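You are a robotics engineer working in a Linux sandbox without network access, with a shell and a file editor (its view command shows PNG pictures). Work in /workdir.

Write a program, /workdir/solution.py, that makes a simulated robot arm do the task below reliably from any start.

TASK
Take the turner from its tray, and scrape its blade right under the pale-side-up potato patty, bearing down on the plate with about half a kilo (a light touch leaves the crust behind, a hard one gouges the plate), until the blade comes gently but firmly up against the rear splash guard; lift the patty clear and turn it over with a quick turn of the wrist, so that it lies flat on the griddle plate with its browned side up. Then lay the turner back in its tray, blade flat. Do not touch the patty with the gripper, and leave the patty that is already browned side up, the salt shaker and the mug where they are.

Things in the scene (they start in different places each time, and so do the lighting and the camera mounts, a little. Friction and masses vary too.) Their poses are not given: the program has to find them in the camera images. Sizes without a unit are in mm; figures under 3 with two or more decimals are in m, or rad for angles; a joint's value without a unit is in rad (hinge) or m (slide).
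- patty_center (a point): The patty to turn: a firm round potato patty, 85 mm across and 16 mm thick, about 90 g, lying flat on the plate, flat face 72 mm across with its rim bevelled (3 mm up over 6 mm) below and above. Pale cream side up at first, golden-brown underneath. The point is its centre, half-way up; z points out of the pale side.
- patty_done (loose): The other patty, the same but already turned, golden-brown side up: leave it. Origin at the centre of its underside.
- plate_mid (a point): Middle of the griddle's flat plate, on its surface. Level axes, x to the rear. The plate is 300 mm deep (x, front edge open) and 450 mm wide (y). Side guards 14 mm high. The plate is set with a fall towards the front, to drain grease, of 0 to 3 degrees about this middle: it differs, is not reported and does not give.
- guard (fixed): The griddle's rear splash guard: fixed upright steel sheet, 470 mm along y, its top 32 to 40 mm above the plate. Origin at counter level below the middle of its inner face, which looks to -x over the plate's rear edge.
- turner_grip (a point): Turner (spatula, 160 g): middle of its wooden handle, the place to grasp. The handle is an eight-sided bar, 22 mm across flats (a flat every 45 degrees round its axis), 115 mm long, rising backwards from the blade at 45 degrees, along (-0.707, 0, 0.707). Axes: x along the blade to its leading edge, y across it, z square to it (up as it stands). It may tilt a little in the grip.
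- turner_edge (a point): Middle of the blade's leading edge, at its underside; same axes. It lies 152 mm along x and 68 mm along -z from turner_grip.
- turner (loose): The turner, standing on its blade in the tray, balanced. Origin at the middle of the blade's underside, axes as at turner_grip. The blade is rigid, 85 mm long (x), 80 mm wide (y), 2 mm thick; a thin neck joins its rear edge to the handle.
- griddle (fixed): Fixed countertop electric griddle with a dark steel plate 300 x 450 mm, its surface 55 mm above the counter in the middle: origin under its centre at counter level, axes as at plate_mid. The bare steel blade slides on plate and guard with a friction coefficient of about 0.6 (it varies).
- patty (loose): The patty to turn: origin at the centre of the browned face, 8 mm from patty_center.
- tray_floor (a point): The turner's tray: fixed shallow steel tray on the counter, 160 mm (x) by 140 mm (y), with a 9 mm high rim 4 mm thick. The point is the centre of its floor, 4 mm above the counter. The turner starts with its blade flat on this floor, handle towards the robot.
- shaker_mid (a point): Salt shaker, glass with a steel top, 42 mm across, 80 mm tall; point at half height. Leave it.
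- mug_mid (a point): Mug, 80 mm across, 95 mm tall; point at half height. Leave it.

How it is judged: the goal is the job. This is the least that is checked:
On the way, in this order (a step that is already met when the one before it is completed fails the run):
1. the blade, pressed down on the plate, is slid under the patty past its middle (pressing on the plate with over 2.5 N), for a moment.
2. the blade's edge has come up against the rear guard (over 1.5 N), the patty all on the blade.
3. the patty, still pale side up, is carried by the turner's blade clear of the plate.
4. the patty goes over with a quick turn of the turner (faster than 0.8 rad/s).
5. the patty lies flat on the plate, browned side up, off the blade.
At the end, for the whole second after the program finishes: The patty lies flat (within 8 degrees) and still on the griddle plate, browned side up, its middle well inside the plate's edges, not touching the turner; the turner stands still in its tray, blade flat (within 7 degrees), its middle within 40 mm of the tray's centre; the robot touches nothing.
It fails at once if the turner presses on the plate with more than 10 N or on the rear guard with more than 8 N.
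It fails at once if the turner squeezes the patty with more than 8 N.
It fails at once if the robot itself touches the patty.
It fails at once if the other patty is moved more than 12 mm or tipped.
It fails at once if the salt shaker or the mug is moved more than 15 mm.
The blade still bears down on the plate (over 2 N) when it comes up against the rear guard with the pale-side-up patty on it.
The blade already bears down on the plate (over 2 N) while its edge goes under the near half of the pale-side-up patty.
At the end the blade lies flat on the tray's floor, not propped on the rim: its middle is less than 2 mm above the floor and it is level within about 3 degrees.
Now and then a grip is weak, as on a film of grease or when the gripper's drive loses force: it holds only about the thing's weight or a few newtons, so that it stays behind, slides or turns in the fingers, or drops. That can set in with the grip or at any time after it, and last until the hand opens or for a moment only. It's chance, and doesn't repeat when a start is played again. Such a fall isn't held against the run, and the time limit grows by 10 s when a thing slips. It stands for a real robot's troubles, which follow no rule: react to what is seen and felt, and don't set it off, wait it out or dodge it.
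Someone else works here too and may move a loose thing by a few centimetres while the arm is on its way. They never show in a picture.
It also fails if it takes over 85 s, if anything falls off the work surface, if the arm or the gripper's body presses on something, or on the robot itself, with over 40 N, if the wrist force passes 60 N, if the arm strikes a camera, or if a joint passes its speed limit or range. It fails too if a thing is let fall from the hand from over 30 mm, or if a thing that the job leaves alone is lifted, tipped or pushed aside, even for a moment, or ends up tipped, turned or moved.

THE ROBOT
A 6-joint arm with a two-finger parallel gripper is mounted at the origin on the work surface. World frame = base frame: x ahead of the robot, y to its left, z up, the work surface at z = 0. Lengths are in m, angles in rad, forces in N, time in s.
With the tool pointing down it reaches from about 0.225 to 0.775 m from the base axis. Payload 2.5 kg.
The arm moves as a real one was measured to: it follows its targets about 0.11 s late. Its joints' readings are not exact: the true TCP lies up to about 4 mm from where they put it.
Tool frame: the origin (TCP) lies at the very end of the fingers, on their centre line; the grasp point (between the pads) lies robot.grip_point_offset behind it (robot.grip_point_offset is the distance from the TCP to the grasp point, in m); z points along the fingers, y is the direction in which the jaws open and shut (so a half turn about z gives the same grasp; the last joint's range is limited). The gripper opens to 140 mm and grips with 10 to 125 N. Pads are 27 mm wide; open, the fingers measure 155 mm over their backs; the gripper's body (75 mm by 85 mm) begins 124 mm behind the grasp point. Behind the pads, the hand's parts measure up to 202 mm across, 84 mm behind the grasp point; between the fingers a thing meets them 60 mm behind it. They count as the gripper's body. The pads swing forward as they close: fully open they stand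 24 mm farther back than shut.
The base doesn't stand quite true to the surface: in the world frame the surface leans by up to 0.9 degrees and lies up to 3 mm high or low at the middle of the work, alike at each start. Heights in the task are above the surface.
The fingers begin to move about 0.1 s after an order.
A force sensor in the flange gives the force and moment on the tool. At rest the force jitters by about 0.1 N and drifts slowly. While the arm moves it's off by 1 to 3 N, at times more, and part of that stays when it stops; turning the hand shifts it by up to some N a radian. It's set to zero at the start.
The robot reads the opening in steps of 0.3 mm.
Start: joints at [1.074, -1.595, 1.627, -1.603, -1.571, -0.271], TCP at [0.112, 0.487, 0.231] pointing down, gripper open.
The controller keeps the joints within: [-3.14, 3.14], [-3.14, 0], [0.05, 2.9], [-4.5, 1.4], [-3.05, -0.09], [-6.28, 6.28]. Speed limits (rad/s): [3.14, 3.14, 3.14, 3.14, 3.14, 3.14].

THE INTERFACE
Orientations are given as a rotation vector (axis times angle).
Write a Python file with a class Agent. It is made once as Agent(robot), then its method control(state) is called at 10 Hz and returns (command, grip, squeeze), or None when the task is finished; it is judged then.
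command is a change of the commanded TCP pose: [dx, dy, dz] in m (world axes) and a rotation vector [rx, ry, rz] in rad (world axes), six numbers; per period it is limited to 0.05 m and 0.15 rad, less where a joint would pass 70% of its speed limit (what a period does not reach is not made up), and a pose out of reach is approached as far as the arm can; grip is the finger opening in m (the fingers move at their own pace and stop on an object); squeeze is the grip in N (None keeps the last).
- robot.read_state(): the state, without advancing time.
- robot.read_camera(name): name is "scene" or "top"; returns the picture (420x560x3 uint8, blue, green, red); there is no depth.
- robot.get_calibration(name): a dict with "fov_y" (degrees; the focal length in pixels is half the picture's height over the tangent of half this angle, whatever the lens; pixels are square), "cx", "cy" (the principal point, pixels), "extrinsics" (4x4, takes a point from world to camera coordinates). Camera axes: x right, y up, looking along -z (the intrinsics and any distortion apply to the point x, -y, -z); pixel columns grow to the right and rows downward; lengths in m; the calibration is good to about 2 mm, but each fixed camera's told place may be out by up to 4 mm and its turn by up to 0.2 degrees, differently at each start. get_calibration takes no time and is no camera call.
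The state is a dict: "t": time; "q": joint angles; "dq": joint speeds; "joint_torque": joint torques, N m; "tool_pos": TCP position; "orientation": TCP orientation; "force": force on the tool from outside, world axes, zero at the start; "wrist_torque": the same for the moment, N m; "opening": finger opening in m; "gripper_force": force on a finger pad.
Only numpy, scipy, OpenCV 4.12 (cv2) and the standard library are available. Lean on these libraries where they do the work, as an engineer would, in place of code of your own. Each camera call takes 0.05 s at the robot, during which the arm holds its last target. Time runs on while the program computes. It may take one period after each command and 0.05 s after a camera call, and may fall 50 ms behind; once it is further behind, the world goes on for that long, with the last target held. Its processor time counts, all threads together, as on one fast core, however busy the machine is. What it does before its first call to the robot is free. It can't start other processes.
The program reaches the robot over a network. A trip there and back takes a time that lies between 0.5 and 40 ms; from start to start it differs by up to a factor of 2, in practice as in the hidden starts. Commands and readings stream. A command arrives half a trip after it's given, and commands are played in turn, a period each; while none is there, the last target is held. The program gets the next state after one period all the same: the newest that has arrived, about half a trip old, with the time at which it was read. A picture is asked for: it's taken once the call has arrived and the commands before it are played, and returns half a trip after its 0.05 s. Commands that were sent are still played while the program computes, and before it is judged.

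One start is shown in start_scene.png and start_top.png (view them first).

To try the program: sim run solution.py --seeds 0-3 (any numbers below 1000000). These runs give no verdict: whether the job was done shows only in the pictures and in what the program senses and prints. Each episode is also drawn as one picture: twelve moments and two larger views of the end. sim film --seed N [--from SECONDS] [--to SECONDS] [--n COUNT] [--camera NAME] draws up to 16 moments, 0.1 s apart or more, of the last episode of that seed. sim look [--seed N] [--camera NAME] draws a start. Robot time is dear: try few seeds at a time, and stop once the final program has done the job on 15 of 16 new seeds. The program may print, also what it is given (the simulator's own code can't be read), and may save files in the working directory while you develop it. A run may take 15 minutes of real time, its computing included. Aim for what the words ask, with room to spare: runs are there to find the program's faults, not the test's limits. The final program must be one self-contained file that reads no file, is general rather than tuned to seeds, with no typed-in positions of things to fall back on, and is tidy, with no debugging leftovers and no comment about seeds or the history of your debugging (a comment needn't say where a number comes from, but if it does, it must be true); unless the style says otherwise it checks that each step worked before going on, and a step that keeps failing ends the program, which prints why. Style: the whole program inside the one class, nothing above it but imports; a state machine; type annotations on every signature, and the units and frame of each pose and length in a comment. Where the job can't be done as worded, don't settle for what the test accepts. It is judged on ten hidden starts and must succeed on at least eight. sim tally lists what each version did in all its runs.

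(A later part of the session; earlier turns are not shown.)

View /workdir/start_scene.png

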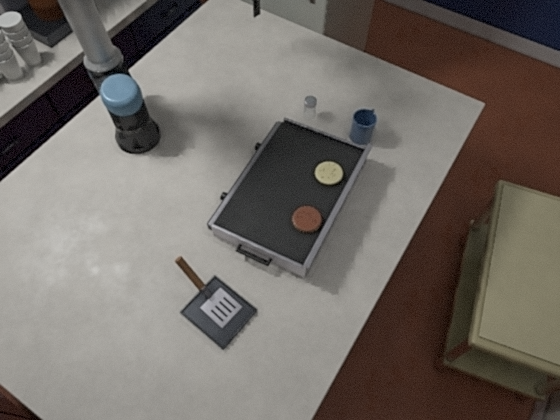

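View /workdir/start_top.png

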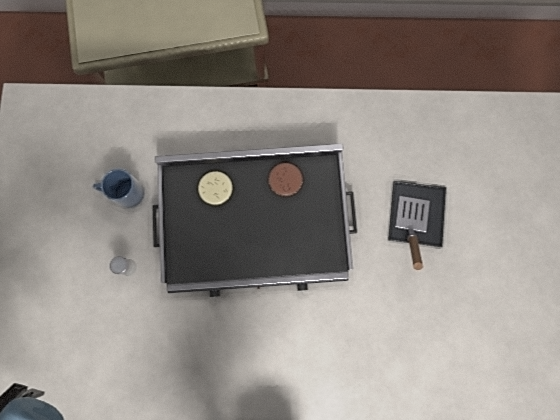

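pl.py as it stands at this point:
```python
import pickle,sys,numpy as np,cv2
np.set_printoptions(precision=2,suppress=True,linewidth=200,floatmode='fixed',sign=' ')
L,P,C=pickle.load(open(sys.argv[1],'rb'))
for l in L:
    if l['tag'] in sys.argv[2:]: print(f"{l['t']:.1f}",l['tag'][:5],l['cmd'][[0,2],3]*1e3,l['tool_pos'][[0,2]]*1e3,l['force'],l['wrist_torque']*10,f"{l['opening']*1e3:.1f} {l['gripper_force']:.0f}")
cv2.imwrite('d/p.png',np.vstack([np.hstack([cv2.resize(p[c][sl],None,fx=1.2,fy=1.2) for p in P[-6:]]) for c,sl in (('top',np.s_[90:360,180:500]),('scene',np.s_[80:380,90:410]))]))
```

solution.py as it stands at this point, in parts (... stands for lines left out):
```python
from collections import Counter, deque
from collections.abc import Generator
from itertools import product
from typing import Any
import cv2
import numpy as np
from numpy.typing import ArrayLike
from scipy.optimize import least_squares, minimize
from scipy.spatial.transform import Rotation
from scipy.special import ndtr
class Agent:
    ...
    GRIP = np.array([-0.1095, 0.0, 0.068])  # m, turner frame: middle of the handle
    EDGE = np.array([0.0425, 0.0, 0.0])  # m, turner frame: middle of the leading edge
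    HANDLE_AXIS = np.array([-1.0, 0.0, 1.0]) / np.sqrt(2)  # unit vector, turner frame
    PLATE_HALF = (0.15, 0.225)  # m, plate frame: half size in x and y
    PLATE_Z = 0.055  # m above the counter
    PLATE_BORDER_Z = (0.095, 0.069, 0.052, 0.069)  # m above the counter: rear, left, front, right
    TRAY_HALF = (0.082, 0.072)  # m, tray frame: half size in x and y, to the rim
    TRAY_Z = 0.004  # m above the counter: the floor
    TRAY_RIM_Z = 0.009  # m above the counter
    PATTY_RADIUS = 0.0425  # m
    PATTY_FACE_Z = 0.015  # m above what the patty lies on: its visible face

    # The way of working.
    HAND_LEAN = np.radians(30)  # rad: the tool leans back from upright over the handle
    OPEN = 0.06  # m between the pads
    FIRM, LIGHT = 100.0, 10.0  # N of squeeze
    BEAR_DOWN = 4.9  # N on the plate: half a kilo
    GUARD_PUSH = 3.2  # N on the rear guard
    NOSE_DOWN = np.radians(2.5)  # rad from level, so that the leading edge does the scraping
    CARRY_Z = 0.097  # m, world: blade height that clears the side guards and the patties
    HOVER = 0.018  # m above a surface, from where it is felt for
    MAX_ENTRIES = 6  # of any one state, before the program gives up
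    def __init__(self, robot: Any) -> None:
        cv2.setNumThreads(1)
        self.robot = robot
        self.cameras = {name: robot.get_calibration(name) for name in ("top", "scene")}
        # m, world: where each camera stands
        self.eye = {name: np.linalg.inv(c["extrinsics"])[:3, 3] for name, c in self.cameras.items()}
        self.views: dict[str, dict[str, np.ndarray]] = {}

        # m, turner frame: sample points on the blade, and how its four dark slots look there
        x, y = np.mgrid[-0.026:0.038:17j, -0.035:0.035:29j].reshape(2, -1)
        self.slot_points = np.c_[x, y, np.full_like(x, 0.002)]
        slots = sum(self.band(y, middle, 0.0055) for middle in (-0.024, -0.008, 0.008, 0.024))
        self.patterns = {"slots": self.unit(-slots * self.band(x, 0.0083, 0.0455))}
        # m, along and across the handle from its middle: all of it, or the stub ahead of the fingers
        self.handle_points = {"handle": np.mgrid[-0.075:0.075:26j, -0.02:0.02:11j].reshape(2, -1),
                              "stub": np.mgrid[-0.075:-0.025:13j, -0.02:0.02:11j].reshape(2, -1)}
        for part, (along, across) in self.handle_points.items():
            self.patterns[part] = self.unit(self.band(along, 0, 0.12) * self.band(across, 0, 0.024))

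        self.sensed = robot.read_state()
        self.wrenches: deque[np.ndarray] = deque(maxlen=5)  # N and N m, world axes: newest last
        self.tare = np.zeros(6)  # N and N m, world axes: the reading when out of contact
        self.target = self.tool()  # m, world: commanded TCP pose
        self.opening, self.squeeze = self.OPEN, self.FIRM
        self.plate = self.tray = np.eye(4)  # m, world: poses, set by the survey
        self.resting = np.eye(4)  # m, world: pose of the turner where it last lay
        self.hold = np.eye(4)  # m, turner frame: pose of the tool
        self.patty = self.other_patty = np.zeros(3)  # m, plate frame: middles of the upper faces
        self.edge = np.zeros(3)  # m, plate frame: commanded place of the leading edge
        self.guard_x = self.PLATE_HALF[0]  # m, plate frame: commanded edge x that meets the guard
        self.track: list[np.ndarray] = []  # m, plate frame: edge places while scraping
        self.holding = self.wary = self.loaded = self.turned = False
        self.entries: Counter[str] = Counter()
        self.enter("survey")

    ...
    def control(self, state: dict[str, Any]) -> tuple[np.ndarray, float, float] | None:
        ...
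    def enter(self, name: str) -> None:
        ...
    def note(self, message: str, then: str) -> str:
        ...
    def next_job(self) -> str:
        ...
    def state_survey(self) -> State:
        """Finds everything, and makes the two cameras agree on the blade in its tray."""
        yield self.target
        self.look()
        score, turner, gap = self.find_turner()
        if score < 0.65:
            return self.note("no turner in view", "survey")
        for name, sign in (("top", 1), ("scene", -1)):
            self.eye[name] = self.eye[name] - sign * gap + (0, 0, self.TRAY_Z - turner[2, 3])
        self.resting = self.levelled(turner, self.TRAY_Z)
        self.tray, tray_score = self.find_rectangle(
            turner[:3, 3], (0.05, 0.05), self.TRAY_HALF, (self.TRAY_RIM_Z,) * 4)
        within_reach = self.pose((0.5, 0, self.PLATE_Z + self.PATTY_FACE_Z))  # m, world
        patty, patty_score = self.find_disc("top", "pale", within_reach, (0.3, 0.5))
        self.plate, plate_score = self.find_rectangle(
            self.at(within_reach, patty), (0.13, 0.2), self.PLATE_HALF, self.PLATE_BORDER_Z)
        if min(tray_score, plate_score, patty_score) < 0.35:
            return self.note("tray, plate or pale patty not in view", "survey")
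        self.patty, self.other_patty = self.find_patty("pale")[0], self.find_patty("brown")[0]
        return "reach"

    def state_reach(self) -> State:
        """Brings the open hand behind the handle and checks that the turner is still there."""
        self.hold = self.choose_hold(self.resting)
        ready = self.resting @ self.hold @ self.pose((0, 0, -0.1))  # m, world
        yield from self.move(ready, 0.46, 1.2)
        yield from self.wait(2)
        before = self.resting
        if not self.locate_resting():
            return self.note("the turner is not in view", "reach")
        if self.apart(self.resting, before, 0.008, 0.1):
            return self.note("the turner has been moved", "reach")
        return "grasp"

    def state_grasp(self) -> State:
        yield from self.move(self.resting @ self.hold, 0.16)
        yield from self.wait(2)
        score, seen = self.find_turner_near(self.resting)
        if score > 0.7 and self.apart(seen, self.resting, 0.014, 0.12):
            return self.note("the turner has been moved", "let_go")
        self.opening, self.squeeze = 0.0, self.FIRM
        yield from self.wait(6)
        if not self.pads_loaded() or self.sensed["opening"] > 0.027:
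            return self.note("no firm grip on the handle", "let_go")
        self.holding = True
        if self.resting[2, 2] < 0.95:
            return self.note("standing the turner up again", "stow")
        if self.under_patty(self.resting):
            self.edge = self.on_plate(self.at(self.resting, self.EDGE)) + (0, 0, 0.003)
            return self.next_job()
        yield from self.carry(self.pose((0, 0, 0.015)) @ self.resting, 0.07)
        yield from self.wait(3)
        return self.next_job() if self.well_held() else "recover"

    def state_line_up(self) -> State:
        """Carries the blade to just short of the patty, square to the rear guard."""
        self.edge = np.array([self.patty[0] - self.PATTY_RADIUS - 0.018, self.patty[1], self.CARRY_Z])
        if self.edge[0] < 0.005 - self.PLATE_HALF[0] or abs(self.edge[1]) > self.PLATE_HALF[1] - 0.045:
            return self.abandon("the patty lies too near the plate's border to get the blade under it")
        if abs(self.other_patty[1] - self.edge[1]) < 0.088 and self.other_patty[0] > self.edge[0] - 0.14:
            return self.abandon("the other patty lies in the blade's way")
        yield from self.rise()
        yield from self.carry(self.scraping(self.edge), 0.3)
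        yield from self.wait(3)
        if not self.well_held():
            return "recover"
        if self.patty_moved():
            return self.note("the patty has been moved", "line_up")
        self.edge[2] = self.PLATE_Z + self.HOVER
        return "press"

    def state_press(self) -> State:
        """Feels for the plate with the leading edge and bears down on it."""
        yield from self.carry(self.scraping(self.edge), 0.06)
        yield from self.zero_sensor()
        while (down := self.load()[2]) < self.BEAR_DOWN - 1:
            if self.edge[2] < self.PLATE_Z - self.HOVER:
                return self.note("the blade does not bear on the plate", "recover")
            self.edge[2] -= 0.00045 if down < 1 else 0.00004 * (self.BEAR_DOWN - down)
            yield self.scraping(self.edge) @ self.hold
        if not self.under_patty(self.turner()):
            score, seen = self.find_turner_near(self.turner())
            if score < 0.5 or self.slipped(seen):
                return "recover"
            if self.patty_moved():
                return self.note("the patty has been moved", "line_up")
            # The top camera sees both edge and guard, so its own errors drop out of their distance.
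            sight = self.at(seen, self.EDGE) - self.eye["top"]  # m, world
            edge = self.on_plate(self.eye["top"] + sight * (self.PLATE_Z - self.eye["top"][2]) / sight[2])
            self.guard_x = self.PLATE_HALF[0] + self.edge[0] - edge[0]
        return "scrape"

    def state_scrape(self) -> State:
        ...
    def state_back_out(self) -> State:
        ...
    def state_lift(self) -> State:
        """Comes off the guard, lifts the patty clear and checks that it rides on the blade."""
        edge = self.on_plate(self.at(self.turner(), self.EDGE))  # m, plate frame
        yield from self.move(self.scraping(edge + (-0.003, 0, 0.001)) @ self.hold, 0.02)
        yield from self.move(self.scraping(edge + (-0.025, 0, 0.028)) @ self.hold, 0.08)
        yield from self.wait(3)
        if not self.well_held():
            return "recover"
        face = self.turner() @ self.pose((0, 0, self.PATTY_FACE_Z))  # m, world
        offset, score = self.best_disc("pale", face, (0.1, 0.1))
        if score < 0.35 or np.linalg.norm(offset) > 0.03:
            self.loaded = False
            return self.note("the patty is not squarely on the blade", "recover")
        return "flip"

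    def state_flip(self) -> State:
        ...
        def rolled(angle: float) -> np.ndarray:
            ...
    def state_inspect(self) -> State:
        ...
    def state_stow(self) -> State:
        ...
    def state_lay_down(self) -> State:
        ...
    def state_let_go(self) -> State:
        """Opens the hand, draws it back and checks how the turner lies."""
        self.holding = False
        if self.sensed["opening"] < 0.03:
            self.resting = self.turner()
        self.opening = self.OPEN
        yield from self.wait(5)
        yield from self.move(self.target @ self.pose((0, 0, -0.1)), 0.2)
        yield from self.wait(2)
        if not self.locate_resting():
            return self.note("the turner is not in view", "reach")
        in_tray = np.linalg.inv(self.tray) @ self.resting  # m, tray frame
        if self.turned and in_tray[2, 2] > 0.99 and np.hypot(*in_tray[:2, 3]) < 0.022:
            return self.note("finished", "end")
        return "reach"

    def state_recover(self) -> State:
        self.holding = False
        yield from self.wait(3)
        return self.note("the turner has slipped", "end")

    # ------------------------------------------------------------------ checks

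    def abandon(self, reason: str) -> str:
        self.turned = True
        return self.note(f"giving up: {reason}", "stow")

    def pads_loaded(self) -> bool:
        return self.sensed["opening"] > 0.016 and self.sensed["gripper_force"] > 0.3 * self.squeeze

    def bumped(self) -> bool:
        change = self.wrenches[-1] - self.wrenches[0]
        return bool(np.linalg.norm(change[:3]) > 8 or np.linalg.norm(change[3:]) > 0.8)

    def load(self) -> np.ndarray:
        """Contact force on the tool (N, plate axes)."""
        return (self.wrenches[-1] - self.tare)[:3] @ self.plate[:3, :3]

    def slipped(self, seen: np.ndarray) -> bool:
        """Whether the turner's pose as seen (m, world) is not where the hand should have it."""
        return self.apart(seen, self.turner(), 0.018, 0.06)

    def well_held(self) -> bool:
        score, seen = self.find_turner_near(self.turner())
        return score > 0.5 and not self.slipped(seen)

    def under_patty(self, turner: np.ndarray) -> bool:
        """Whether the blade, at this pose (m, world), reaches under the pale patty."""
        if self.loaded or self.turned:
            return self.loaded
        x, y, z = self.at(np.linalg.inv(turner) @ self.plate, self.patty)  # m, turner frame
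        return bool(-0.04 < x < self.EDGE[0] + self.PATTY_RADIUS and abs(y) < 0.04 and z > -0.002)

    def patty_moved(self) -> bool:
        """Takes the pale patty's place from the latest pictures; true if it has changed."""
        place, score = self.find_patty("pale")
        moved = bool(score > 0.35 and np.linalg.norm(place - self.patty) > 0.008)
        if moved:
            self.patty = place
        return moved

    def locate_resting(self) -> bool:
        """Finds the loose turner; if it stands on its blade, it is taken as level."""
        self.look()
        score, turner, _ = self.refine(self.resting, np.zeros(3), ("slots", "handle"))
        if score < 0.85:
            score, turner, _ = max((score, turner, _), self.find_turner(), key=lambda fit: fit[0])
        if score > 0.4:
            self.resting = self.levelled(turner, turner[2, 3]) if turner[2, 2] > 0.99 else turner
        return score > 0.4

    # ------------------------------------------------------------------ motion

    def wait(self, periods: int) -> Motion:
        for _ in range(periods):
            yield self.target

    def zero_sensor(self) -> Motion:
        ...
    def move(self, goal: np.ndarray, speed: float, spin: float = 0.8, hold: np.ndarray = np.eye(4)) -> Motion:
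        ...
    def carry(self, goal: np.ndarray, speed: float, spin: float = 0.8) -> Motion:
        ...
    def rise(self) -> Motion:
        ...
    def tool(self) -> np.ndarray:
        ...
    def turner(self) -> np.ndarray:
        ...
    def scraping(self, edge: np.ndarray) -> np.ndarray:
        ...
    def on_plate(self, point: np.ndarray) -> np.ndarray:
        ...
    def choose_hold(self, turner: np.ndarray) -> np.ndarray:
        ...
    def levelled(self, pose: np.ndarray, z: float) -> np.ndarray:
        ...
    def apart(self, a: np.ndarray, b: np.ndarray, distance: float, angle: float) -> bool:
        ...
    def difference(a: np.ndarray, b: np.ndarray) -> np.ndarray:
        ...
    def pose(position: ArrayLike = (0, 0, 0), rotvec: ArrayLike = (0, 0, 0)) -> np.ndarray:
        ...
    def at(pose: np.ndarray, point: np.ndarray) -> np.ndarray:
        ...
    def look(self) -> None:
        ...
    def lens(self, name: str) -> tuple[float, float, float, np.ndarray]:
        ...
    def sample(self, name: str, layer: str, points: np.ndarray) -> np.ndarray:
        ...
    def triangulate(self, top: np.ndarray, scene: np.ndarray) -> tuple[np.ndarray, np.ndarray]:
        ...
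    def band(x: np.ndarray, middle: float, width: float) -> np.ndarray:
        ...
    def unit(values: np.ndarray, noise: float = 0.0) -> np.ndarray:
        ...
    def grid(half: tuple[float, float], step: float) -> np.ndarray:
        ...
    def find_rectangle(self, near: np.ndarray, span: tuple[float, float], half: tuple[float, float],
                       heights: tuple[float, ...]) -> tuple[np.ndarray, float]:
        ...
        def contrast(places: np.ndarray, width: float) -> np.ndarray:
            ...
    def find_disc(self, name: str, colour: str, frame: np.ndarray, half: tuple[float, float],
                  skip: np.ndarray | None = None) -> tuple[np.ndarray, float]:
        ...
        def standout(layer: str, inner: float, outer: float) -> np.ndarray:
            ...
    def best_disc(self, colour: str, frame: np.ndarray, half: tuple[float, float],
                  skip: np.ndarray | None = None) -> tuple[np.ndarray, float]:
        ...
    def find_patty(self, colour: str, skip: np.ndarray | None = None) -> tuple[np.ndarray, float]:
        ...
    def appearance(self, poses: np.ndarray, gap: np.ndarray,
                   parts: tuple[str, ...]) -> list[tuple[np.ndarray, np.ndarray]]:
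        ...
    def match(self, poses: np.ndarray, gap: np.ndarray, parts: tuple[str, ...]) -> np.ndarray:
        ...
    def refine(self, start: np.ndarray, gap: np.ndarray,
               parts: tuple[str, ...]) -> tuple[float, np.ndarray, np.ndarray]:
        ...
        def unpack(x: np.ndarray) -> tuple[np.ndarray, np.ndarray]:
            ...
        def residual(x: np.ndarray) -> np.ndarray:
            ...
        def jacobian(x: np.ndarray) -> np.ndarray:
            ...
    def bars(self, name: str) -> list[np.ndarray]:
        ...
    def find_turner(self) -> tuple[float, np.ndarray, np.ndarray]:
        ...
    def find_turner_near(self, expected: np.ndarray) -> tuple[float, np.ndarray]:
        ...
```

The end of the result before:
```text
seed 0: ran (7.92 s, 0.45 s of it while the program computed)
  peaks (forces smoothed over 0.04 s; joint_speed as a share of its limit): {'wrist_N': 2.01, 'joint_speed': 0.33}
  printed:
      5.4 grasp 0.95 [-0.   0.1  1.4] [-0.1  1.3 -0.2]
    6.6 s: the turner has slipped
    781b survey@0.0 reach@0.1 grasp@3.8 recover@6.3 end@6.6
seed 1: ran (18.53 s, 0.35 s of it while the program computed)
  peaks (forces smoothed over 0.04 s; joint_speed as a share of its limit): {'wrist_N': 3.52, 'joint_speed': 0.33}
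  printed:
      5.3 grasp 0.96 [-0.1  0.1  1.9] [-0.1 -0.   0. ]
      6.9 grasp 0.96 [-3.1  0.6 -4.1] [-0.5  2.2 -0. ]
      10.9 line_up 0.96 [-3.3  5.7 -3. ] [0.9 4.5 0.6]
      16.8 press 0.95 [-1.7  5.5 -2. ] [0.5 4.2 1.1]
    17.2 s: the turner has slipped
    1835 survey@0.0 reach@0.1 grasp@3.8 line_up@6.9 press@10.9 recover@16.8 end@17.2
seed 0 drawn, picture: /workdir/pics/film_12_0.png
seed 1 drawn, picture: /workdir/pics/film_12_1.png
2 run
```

```bash
cd /workdir; python3 pl.py d/781b.pkl grasp recover | tail -14; python3 pl.py d/1835.pkl grasp line_up | tail -52 | head -40; cat > rf.py <<'E'
import pickle,sys,numpy as np
from solution import *
np.set_printoptions(precision=1,suppress=True,linewidth=200)
def agents(h):
  L,P,C=pickle.load(open(f'd/{h}.pkl','rb'))
  class Rb:
    grip_point_offset=.0188
    def get_calibration(s,n): return C[n]
    def read_camera(s,n): return s.p[n]
    def read_state(s): return L[0]
  r=Rb();a=Agent(r)
  for p in P:
    r.p=p;a.eye=p['eye'];a.plate=p['plate'];a.look();yield a,p
if __name__=='__main__':
  for a,p in list(zip(range(99),[0]))[:0] or agents(sys.argv[1]):
    if p['tag'] in('survey','reach'): continue
    e=p['turner'];T=a.find_turner_near(e)[1]
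    for parts in (('slots',),('stub',),('slots','stub')):
        sc,X,g=a.refine(T,np.zeros(3),parts);d=a.difference(np.linalg.inv(e)@X,np.eye(4));print(round(p['t'],1),p['tag'],parts,round(sc,2),d[:3]*1e3,np.degrees(d[3:]),g*1e3)
E
python3 rf.py 1835
```

```text
5.0 grasp [ 478.22   62.78] [ 471.27   74.50] [ 4.37 -5.85  2.35] [ 0.28  8.08 -1.41] 60.0 0
5.1 grasp [ 478.61   62.12] [ 475.30   67.50] [ 3.43 -5.52  1.60] [ 0.29  7.99 -1.41] 60.0 0
5.2 grasp [ 478.61   62.12] [ 477.51   63.73] [ 2.92 -6.68  2.69] [ 0.07  8.10 -1.57] 60.0 0
5.3 grasp [ 478.61   62.12] [ 478.36   62.39] [ 3.27 -5.97  2.90] [ 0.15  8.00 -1.56] 60.0 0
5.4 grasp [ 478.61   62.12] [ 478.58   62.13] [ 3.15 -5.56  2.74] [ 0.28  8.04 -1.45] 60.0 0
5.7 grasp [ 478.61   62.12] [ 478.61   62.12] [ 3.15 -5.78  2.73] [ 0.23  7.97 -1.50] 60.0 0
5.8 grasp [ 478.61   62.12] [ 478.61   62.12] [ 3.42 -6.02  3.04] [ 0.21  8.03 -1.49] 43.7 0
5.9 grasp [ 478.61   62.12] [ 478.57   62.12] [ 3.83 -3.90  5.04] [ 7.82  3.06  4.55] 20.7 91
6.0 grasp [ 478.61   62.12] [ 478.69   62.16] [ 3.62 -4.99  2.85] [ 2.15  6.19  0.01] 20.7 97
6.1 grasp [ 478.61   62.12] [ 478.69   62.16] [ 3.73 -5.60  3.16] [ 2.04  6.27 -0.04] 20.7 97
6.2 grasp [ 478.61   62.81] [ 478.69   62.16] [ 3.50 -5.42  2.77] [ 2.04  6.14 -0.01] 20.7 97
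6.3 recov [ 478.61   62.81] [ 478.69   62.21] [ 3.74 -5.81  2.65] [ 1.73  6.11 -0.22] 20.7 97
6.4 recov [ 478.61   62.81] [ 478.57   62.50] [ 3.79 -6.11  1.68] [ 0.85  9.91 -1.43] 20.7 97
6.5 recov [ 478.61   62.81] [ 478.52   62.62] [ 3.74 -5.87  1.28] [ 0.44 10.65 -1.57] 20.7 97
5.5 grasp [ 463.63   61.51] [ 463.63   61.51] [-5.12  1.00 -0.57] [ 0.37  9.52 -0.12] 60.0 0
5.6 grasp [ 463.63   61.51] [ 463.63   61.51] [-5.21  1.22 -0.61] [ 0.40  9.51 -0.18] 41.7 0
5.7 grasp [ 463.63   61.51] [ 463.64   61.52] [-4.98  2.88  0.34] [ 6.10  6.62  3.67] 20.7 97
5.8 grasp [ 463.63   61.51] [ 463.73   61.53] [-5.05  1.66  0.52] [ 4.25  7.42  2.45] 20.7 97
5.9 grasp [ 463.63   61.51] [ 463.70   61.54] [-5.59  1.94 -0.26] [ 3.30  8.97  1.83] 20.7 98
6.0 grasp [ 463.63   62.20] [ 463.66   61.49] [-5.53  1.45 -0.74] [ 2.31  9.20  1.03] 21.4 35
6.1 grasp [ 463.63   64.70] [ 463.65   61.55] [-4.89  1.50 -1.10] [ 1.98  9.16  0.93] 21.7 31
6.2 grasp [ 463.63   69.01] [ 463.60   62.20] [-5.29  1.36 -1.87] [ 0.07 10.45 -0.23] 21.7 31
6.3 grasp [ 463.63   73.32] [ 463.56   64.38] [-5.66  1.00 -3.05] [ 0.24 10.63 -0.07] 21.7 31
6.4 grasp [ 463.63   75.82] [ 463.58   68.17] [-4.66  1.41 -2.41] [ 0.23 10.54 -0.16] 21.7 31
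6.5 grasp [ 463.63   76.51] [ 463.52   72.16] [-4.50 -0.02 -3.06] [ 0.51 13.30 -0.25] 20.7 97
6.6 grasp [ 463.63   76.51] [ 463.53   74.93] [-4.53  1.01 -2.87] [ 0.45 13.15 -0.26] 20.7 97
6.7 grasp [ 463.63   76.51] [ 463.52   76.07] [-4.99  0.44 -2.60] [ 0.52 13.43 -0.26] 20.7 97
6.8 grasp [ 463.63   76.51] [ 463.52   76.30] [-5.07  0.85 -2.77] [ 0.56 13.43 -0.26] 20.7 97
6.9 line_ [ 463.63   77.35] [ 463.50   76.30] [-4.87  0.97 -3.14] [ 0.45 13.41 -0.28] 20.7 97
7.2 line_ [ 463.63   80.91] [ 463.49   76.37] [-4.96  0.99 -3.78] [ 0.63 13.69 -0.32] 20.7 97
7.3 line_ [ 463.63   88.69] [ 463.46   77.27] [-5.30  0.53 -3.81] [ 0.52 13.93 -0.22] 20.7 97
7.4 line_ [ 463.63  100.71] [ 463.43   80.51] [-6.25  0.08 -3.33] [ 0.48 14.11 -0.35] 20.7 97
7.5 line_ [ 463.63  115.44] [ 463.43   87.56] [-5.41  0.42 -3.45] [ 0.55 14.30 -0.34] 20.7 97
7.6 line_ [ 463.63  130.18] [ 463.46   98.66] [-5.55 -0.03 -4.05] [ 0.61 13.92 -0.31] 20.7 97
7.7 line_ [ 463.63  142.19] [ 463.53  112.59] [-6.08 -0.57 -3.03] [ 0.58 13.67 -0.29] 20.7 97
7.8 line_ [ 463.63  149.98] [ 463.58  127.01] [-4.89 -0.80 -1.23] [ 0.49 12.95 -0.32] 20.7 97
7.9 line_ [ 463.63  153.54] [ 463.61  139.32] [-5.54  0.40 -2.99] [ 0.51 12.87 -0.38] 20.7 97
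8.0 line_ [ 463.63  154.38] [ 463.60  147.84] [-4.43  0.33 -2.19] [ 0.44 12.74 -0.44] 20.7 97
8.1 line_ [ 464.23  154.39] [ 463.58  152.31] [-5.84  1.29 -2.28] [ 0.48 12.98 -0.26] 20.7 97
8.2 line_ [ 466.75  154.47] [ 463.60  153.85] [-4.73  0.79 -2.89] [ 0.14 13.42 -0.48] 20.7 97
8.3 line_ [ 472.02  154.63] [ 464.23  154.12] [-6.09 -0.39 -3.02] [-0.47 13.84 -0.94] 20.7 97
8.4 line_ [ 479.52  154.88] [ 466.53  154.13] [-6.43 -1.57 -3.16] [-1.30 14.18 -1.49] 20.7 97
8.5 line_ [ 487.64  155.18] [ 471.37  154.31] [-5.90 -0.88 -3.23] [-1.36 13.92 -1.47] 20.7 97
8.6 line_ [ 494.95  155.51] [ 478.37  154.55] [-5.98 -0.15 -3.40] [-0.85 13.63 -1.23] 20.7 97
8.7 line_ [ 500.95  155.83] [ 486.26  154.86] [-6.13  0.15 -3.92] [-0.25 13.26 -0.61] 20.7 97
8.8 line_ [ 505.65  156.15] [ 493.66  155.22] [-4.25  0.07 -3.51] [ 0.12 13.19 -0.46] 20.7 97
8.9 line_ [ 509.07  156.47] [ 499.88  155.55] [-5.27 -0.99 -2.10] [ 0.13 12.86 -0.28] 20.7 97
9.0 line_ [ 511.20  156.79] [ 504.82  155.87] [-6.18  0.57 -3.49] [ 0.15 13.02 -0.31] 20.7 97
9.1 line_ [ 512.08  157.11] [ 508.46  156.19] [-3.60 -0.40 -3.60] [-0.04 12.91 -0.23] 20.7 97
9.2 line_ [ 511.72  157.44] [ 510.81  156.50] [-4.96  0.10 -2.23] [ 0.03 12.63 -0.21] 20.7 97
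9.3 line_ [ 510.14  157.76] [ 511.91  156.81] [-4.83  0.84 -2.64] [-0.00 12.95 -0.21] 20.7 97
9.4 line_ [ 507.36  158.08] [ 511.77  157.12] [-5.33 -1.25 -2.95] [-0.18 12.70 -0.40] 20.7 97
9.5 line_ [ 503.41  158.40] [ 510.39  157.43] [-5.18  1.08 -4.03] [-0.14 12.84 -0.17] 20.7 97
9.6 line_ [ 498.31  158.72] [ 507.82  157.75] [-4.18  0.84 -2.41] [-0.35 12.73 -0.37] 20.7 97
5.3 grasp ('slots',) 0.96 [ 0.2 -0.   0.6] [-0.5  1.3  0.1] [ 0.3  0.2 -0. ]
5.3 grasp ('stub',) 0.98 [-0.9  4.2  1.8] [-0.2  0.5  2.9] [ 1.   0.9 -0.1]
5.3 grasp ('slots', 'stub') 0.96 [-0.2  0.1  1.7] [ 0.2  0.1 -0.1] [ 0.6  0.6 -0.1]
6.9 grasp ('slots',) 0.97 [-3.2  0.5 -5.1] [-0.2  2.5 -0.1] [ 0.3  0.2 -0. ]
6.9 grasp ('stub',) 0.97 [-3.   3.9 -3. ] [-1.6  2.   2.7] [ 1.3  1.1 -0.1]
6.9 grasp ('slots', 'stub') 0.96 [-3.   0.6 -4. ] [-0.3  2.2 -0.1] [ 0.6  0.6 -0.1]
10.9 line_up ('slots',) 0.97 [-2.8  6.3 -4.6] [1.6 3.6 0.4] [-0.1 -0.1 -0. ]
10.9 line_up ('stub',) 0.97 [-5.2  7.5 -2.3] [-1.7  6.6  4.3] [0.9 0.8 0.3]
10.9 line_up ('slots', 'stub') 0.96 [-3.3  5.7 -3.1] [0.9 4.6 0.7] [0.2 0.2 0.1]
16.8 press ('slots',) 0.97 [-1.5  6.2 -4.1] [1.7 3.2 0.7] [-0.2 -0.2 -0.1]
16.8 press ('stub',) 0.96 [-2.   5.8  1. ] [-0.2  3.9  2.2] [0.9 0.9 0.3]
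16.8 press ('slots', 'stub') 0.95 [-1.8  5.5 -2. ] [1.  4.4 0.9] [0.4 0.3 0.1]
```

```bash
cd /workdir; cat > ed.py <<'E'
import re
class Ed:
    def __init__(s): s.t=open('/workdir/solution.py').read()
    def rep(s,a,b):
        assert s.t.count(a)==1,(s.t.count(a),a); s.t=s.t.replace(a,b)
    def fn(s,name,new):
        m=re.search(r'    def '+name+r'\(.*?(?=\n    (def |@|# ---)|\Z)',s.t,re.S); s.t=s.t[:m.start()]+new.strip('\n')+'\n'+s.t[m.end():]
    def save(s): open('/workdir/solution.py','w').write(s.t)
E
python3 - <<'E'
from ed import *
e=Ed()
e.rep("100.0, 10.0","120.0, 10.0")
e.rep("> 0.3 * self.squeeze","> 0.6 * self.squeeze")
e.rep('''        self.patty = self.other''','''        self.sighted = (np.eye(4), np.eye(4))  # m, world: the held turner at the last check, commanded and seen
        self.patty = self.other''')
e.rep('''        yield from self.wait(6)
''','''        yield from self.wait(8)
''')
e.rep('''        self.holding = True
''','''        self.holding, self.sighted = True, (self.resting, self.resting)
''')
e.rep('''(0, 0, 0.003)
            return self.next_job()''','''(0, 0, 0.003)
            self.gauge_guard(self.resting)
            return self.next_job()''')
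e.rep('''        self.edge[2] = self.PLATE_Z + self.HOVER
''','''        self.edge[1] += self.patty[1] - self.on_plate(self.at(self.sighted[1], self.EDGE))[1]
        self.edge[2] = self.PLATE_Z + self.HOVER
''')
a=e.t.index("            score, seen = self.find_turner_near(self.turner())\n            if score < 0.5");b=e.t.index('        return "scrape"')
e.t=e.t[:a]+'''            if not self.well_held():
                return "recover"
            if self.patty_moved():
                return self.note("the patty has been moved", "line_up")
            self.gauge_guard(self.sighted[1])
'''+e.t[b:]
e.fn('slipped','''
    def gauge_guard(self, seen: np.ndarray) -> None:
        """Works out where the guard will be met, from the turner as seen on the plate (m, world).

        The top camera sees both edge and guard, so its own errors drop out of their distance.
        """
        eye = self.eye["top"]
        sight = self.at(seen, self.EDGE) - eye  # m, world
        edge = self.on_plate(eye + sight * (self.PLATE_Z - eye[2]) / sight[2])  # m, plate frame
        self.guard_x = self.edge[0] + self.PLATE_HALF[0] - edge[0]
''')
e.fn('well_held','''
    def well_held(self) -> bool:
        """Looks whether the blade has kept its place in the hand since the last such check."""
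        expected = self.turner()
        score, seen = self.find_turner_near(expected)
        commanded_then, seen_then = self.sighted
        # m: cameras and arm agree less well over a long way, and the patty hides the blade
        leeway = 0.004 + 0.03 * np.linalg.norm((expected - commanded_then)[:3, 3]) + 0.008 * self.loaded
        if score < 0.5 or self.apart(seen, expected @ np.linalg.inv(commanded_then) @ seen_then, leeway, 0.16):
            return False
        if not self.loaded:
            self.sighted = expected, seen
        return True
''')
e.fn('state_recover','''
    def state_recover(self) -> State:
        """After a slip or a weak grip: finds the turner in the hand and a place to stand it."""
        self.holding = False
        yield self.plate @ self.pose((-0.001, 0, 0.003)) @ np.linalg.inv(self.plate) @ self.target
        yield from self.wait(3)
        score, seen = self.find_turner_near(self.turner())
        if self.sensed["opening"] < 0.012:
            return self.note("the turner has left the hand", "let_go")
        if score > 0.5:
            self.hold = np.linalg.inv(seen) @ self.target
        edge = self.at(self.turner(), self.EDGE)  # m, world
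        x, y, _ = self.on_plate(edge)
        over_plate = -0.07 < x < 0.16 and abs(y) < 0.18 and np.hypot(*(self.other_patty[:2] - (x - 0.04, y))) > 0.095
        if not over_plate and np.linalg.norm((edge - self.at(self.tray, self.EDGE))[:2]) > 0.028:
            yield from self.rise()
            here = self.pose(edge * (1, 1, 0), (0, 0, self.heading(self.turner())))  # m, world
            yield from self.move(self.tray @ self.pose(self.EDGE) @ np.linalg.inv(here) @ self.target, 0.2)
        spare = self.at(self.turner(), self.EDGE)[2] - (self.PLATE_Z if over_plate else self.TRAY_Z) - 0.014  # m
        if spare > 0:
            yield from self.move(self.pose((0, 0, -spare)) @ self.target, 0.1)
        return self.note("the grip is not sound: standing the turner down", "settle")

    def state_settle(self) -> State:
        """Lowers the edge on to what is under it and lets the loosely held blade pivot down flat."""
        yield from self.zero_sensor()
        for _ in range(70):
            if self.load()[2] > 0.9 or self.at(self.turner(), self.EDGE)[2] < self.TRAY_Z:
                break
            yield self.pose((0, 0, -0.0005)) @ self.target
        self.squeeze = self.LIGHT
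        turner = self.turner()
        lever = turner[:3, :3] @ (self.GRIP - self.EDGE)  # m, world axes: from the edge to the grip
        flat_z = self.GRIP[2]  # m: the lever's height with the blade flat
        while (down := self.load()[2]) < (2.5 if lever[2] < flat_z + 0.006 else 5) and lever[2] > flat_z - 0.012:
            pace = np.clip(0.12 * (lever[2] - flat_z), 0.0005, 0.003) * np.clip(1.4 - down / 4, 0.1, 1)  # m
            way = np.cross(lever, turner[:3, 1]) if lever[2] > flat_z else np.array([0, 0, -1])
            step = pace * way / np.linalg.norm(way)  # m, world
            lever += step
            yield self.pose(step) @ self.target
        self.hold = np.linalg.inv(self.levelled(self.turner())) @ self.target
        return "let_go"
''')
e.fn('levelled','''
    def levelled(self, turner: np.ndarray) -> np.ndarray:
        """The turner's pose (m, world), swung level about the middle of its handle."""
        return self.pose(self.at(turner, self.GRIP), (0, 0, self.heading(turner))) @ self.pose(-self.GRIP)

    @staticmethod
    def heading(turner: np.ndarray) -> float:
        """Bearing (rad, world) of a turner's pose (m, world), however far it droops."""
        return float(np.arctan2(-turner[0, 1], turner[1, 1]))
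''')
e.rep("self.levelled(turner, self.TRAY_Z)","self.pose((*turner[:2, 3], self.TRAY_Z), (0, 0, self.heading(turner)))")
e.fn('locate_resting','''
    def locate_resting(self) -> bool:
        """Finds the loose turner; if it stands on its blade, it is taken as level."""
        self.look()
        parts = ("handle",) if self.under_patty(self.resting) else ("slots", "handle")
        fit = self.refine(self.resting, np.zeros(3), parts)
        score, turner, _ = fit if fit[0] > 0.85 else max(fit, self.find_turner(), key=lambda found: found[0])
        if score > 0.4:
            self.resting = self.levelled(turner) if turner[2, 2] > 0.99 else turner
            self.sighted = self.resting, turner
        return score > 0.4
''')
e.rep("self.holding, self.sighted = True, (self.resting, self.resting)","self.holding = True")
e.rep("self.gauge_guard(self.resting)","self.gauge_guard(self.sighted[1])")
e.save()
E
cat solution.py devtail.py > dev.py; sim run dev.py --seeds 0-1
```

```text
seed 0: ran (41.92 s, 1.17 s of it while the program computed)
  peaks (forces smoothed over 0.04 s; joint_speed as a share of its limit): {'wrist_N': 40.57, 'joint_speed': 0.34}
  printed:
      5.4 grasp 0.95 [-0.1  0.3  1.1] [-0.2  1.5 -0.3]
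      7.2 grasp 0.96 [-0.2  1.5  0.3] [-0.4  0.5 -0.5]
      10.2 line_up 0.95 [ 0.5 -0.5  0.3] [-1.3  2.3  0.1]
      17.0 press 0.95 [ 1.  -0.8  1.9] [-1.9  2.3  0.5]
      28.8 lift 0.94 [2.5 0.5 8.7] [-2.6 -3.   1.6]
      30.9 flip 0.90 [ 8.5  0.3 33.1] [ -5.5 -11.6   4.7]
      31.5 recover 0.89 [ 7.   0.8 35.9] [ -6.7 -17.    4.5]
    32.8 s: the grip is not sound: standing the turner down
    37.0 s: the turner has been moved
    38.0 s: the turner has been moved
    38.8 s: the turner has been moved
    39.7 s: the turner has been moved
    40.5 s: the turner has been moved
    40.5 s: giving up: the step 'reach' keeps failing
    781b survey@0.0 reach@0.1 grasp@3.8 line_up@7.2 press@10.2 scrape@17.0 lift@27.1 flip@28.8 recover@30.9 settle@32.8 let_go@33.9 reach@35.7 reach@37.0 reach@38.0 reach@38.8 reach@39.7 reach@40.5
      N 3.0..9.1 dragmax 12.0 past guard 1.3 z0 53.6 z1 56.6 patty [  91. -112.] other [ 84.  112.4] tray [-124.7  490.4  -46.1]
seed 1: stopped at 47.75 s: the force at the wrist passed 60 N (47.75 s, 0.45 s of it while the program computed)
  peaks (forces smoothed over 0.04 s; joint_speed as a share of its limit): {'wrist_N': 62.11, 'joint_speed': 0.37}
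  printed:
      5.3 grasp 0.96 [-0.1 -0.2  1.6] [-0.3 -0.1  0.1]
      7.2 grasp 0.96 [0.  0.6 1. ] [-0.3  0.2 -0.1]
      11.1 line_up 0.96 [0.4 5.7 1.6] [0.3 1.9 0.7]
      19.1 press 0.95 [1.1 5.4 3.6] [0.1 1.  0.3]
      31.8 lift 0.95 [ 4.5  4.1 16.3] [-3.  -4.2  2.3]
      33.6 flip 0.95 [ 2.   1.6 25.1] [-3.3 -7.6  2.4]
      34.2 recover 0.95 [-0.3  7.1 19. ] [-7.6 -5.4  7.5]
    35.1 s: the grip is not sound: standing the turner down
    39.0 s: the turner has been moved
      41.3 grasp 0.93 [-0.2 -0.8  4.8] [-0.5 -0.9  1.7]
    42.2 s: standing the turner up again
      45.7 stow 0.96 [ -2.6   2.3 -12. ] [-0.3  4.7  0.3]
      47.2 recover 0.96 [ 8.1  5.7 10.8] [-1.4 -7.6  4.9]
seed 0 drawn, picture: /workdir/pics/film_14_0.png
seed 1 drawn, picture: /workdir/pics/film_14_1.png
2 run
```

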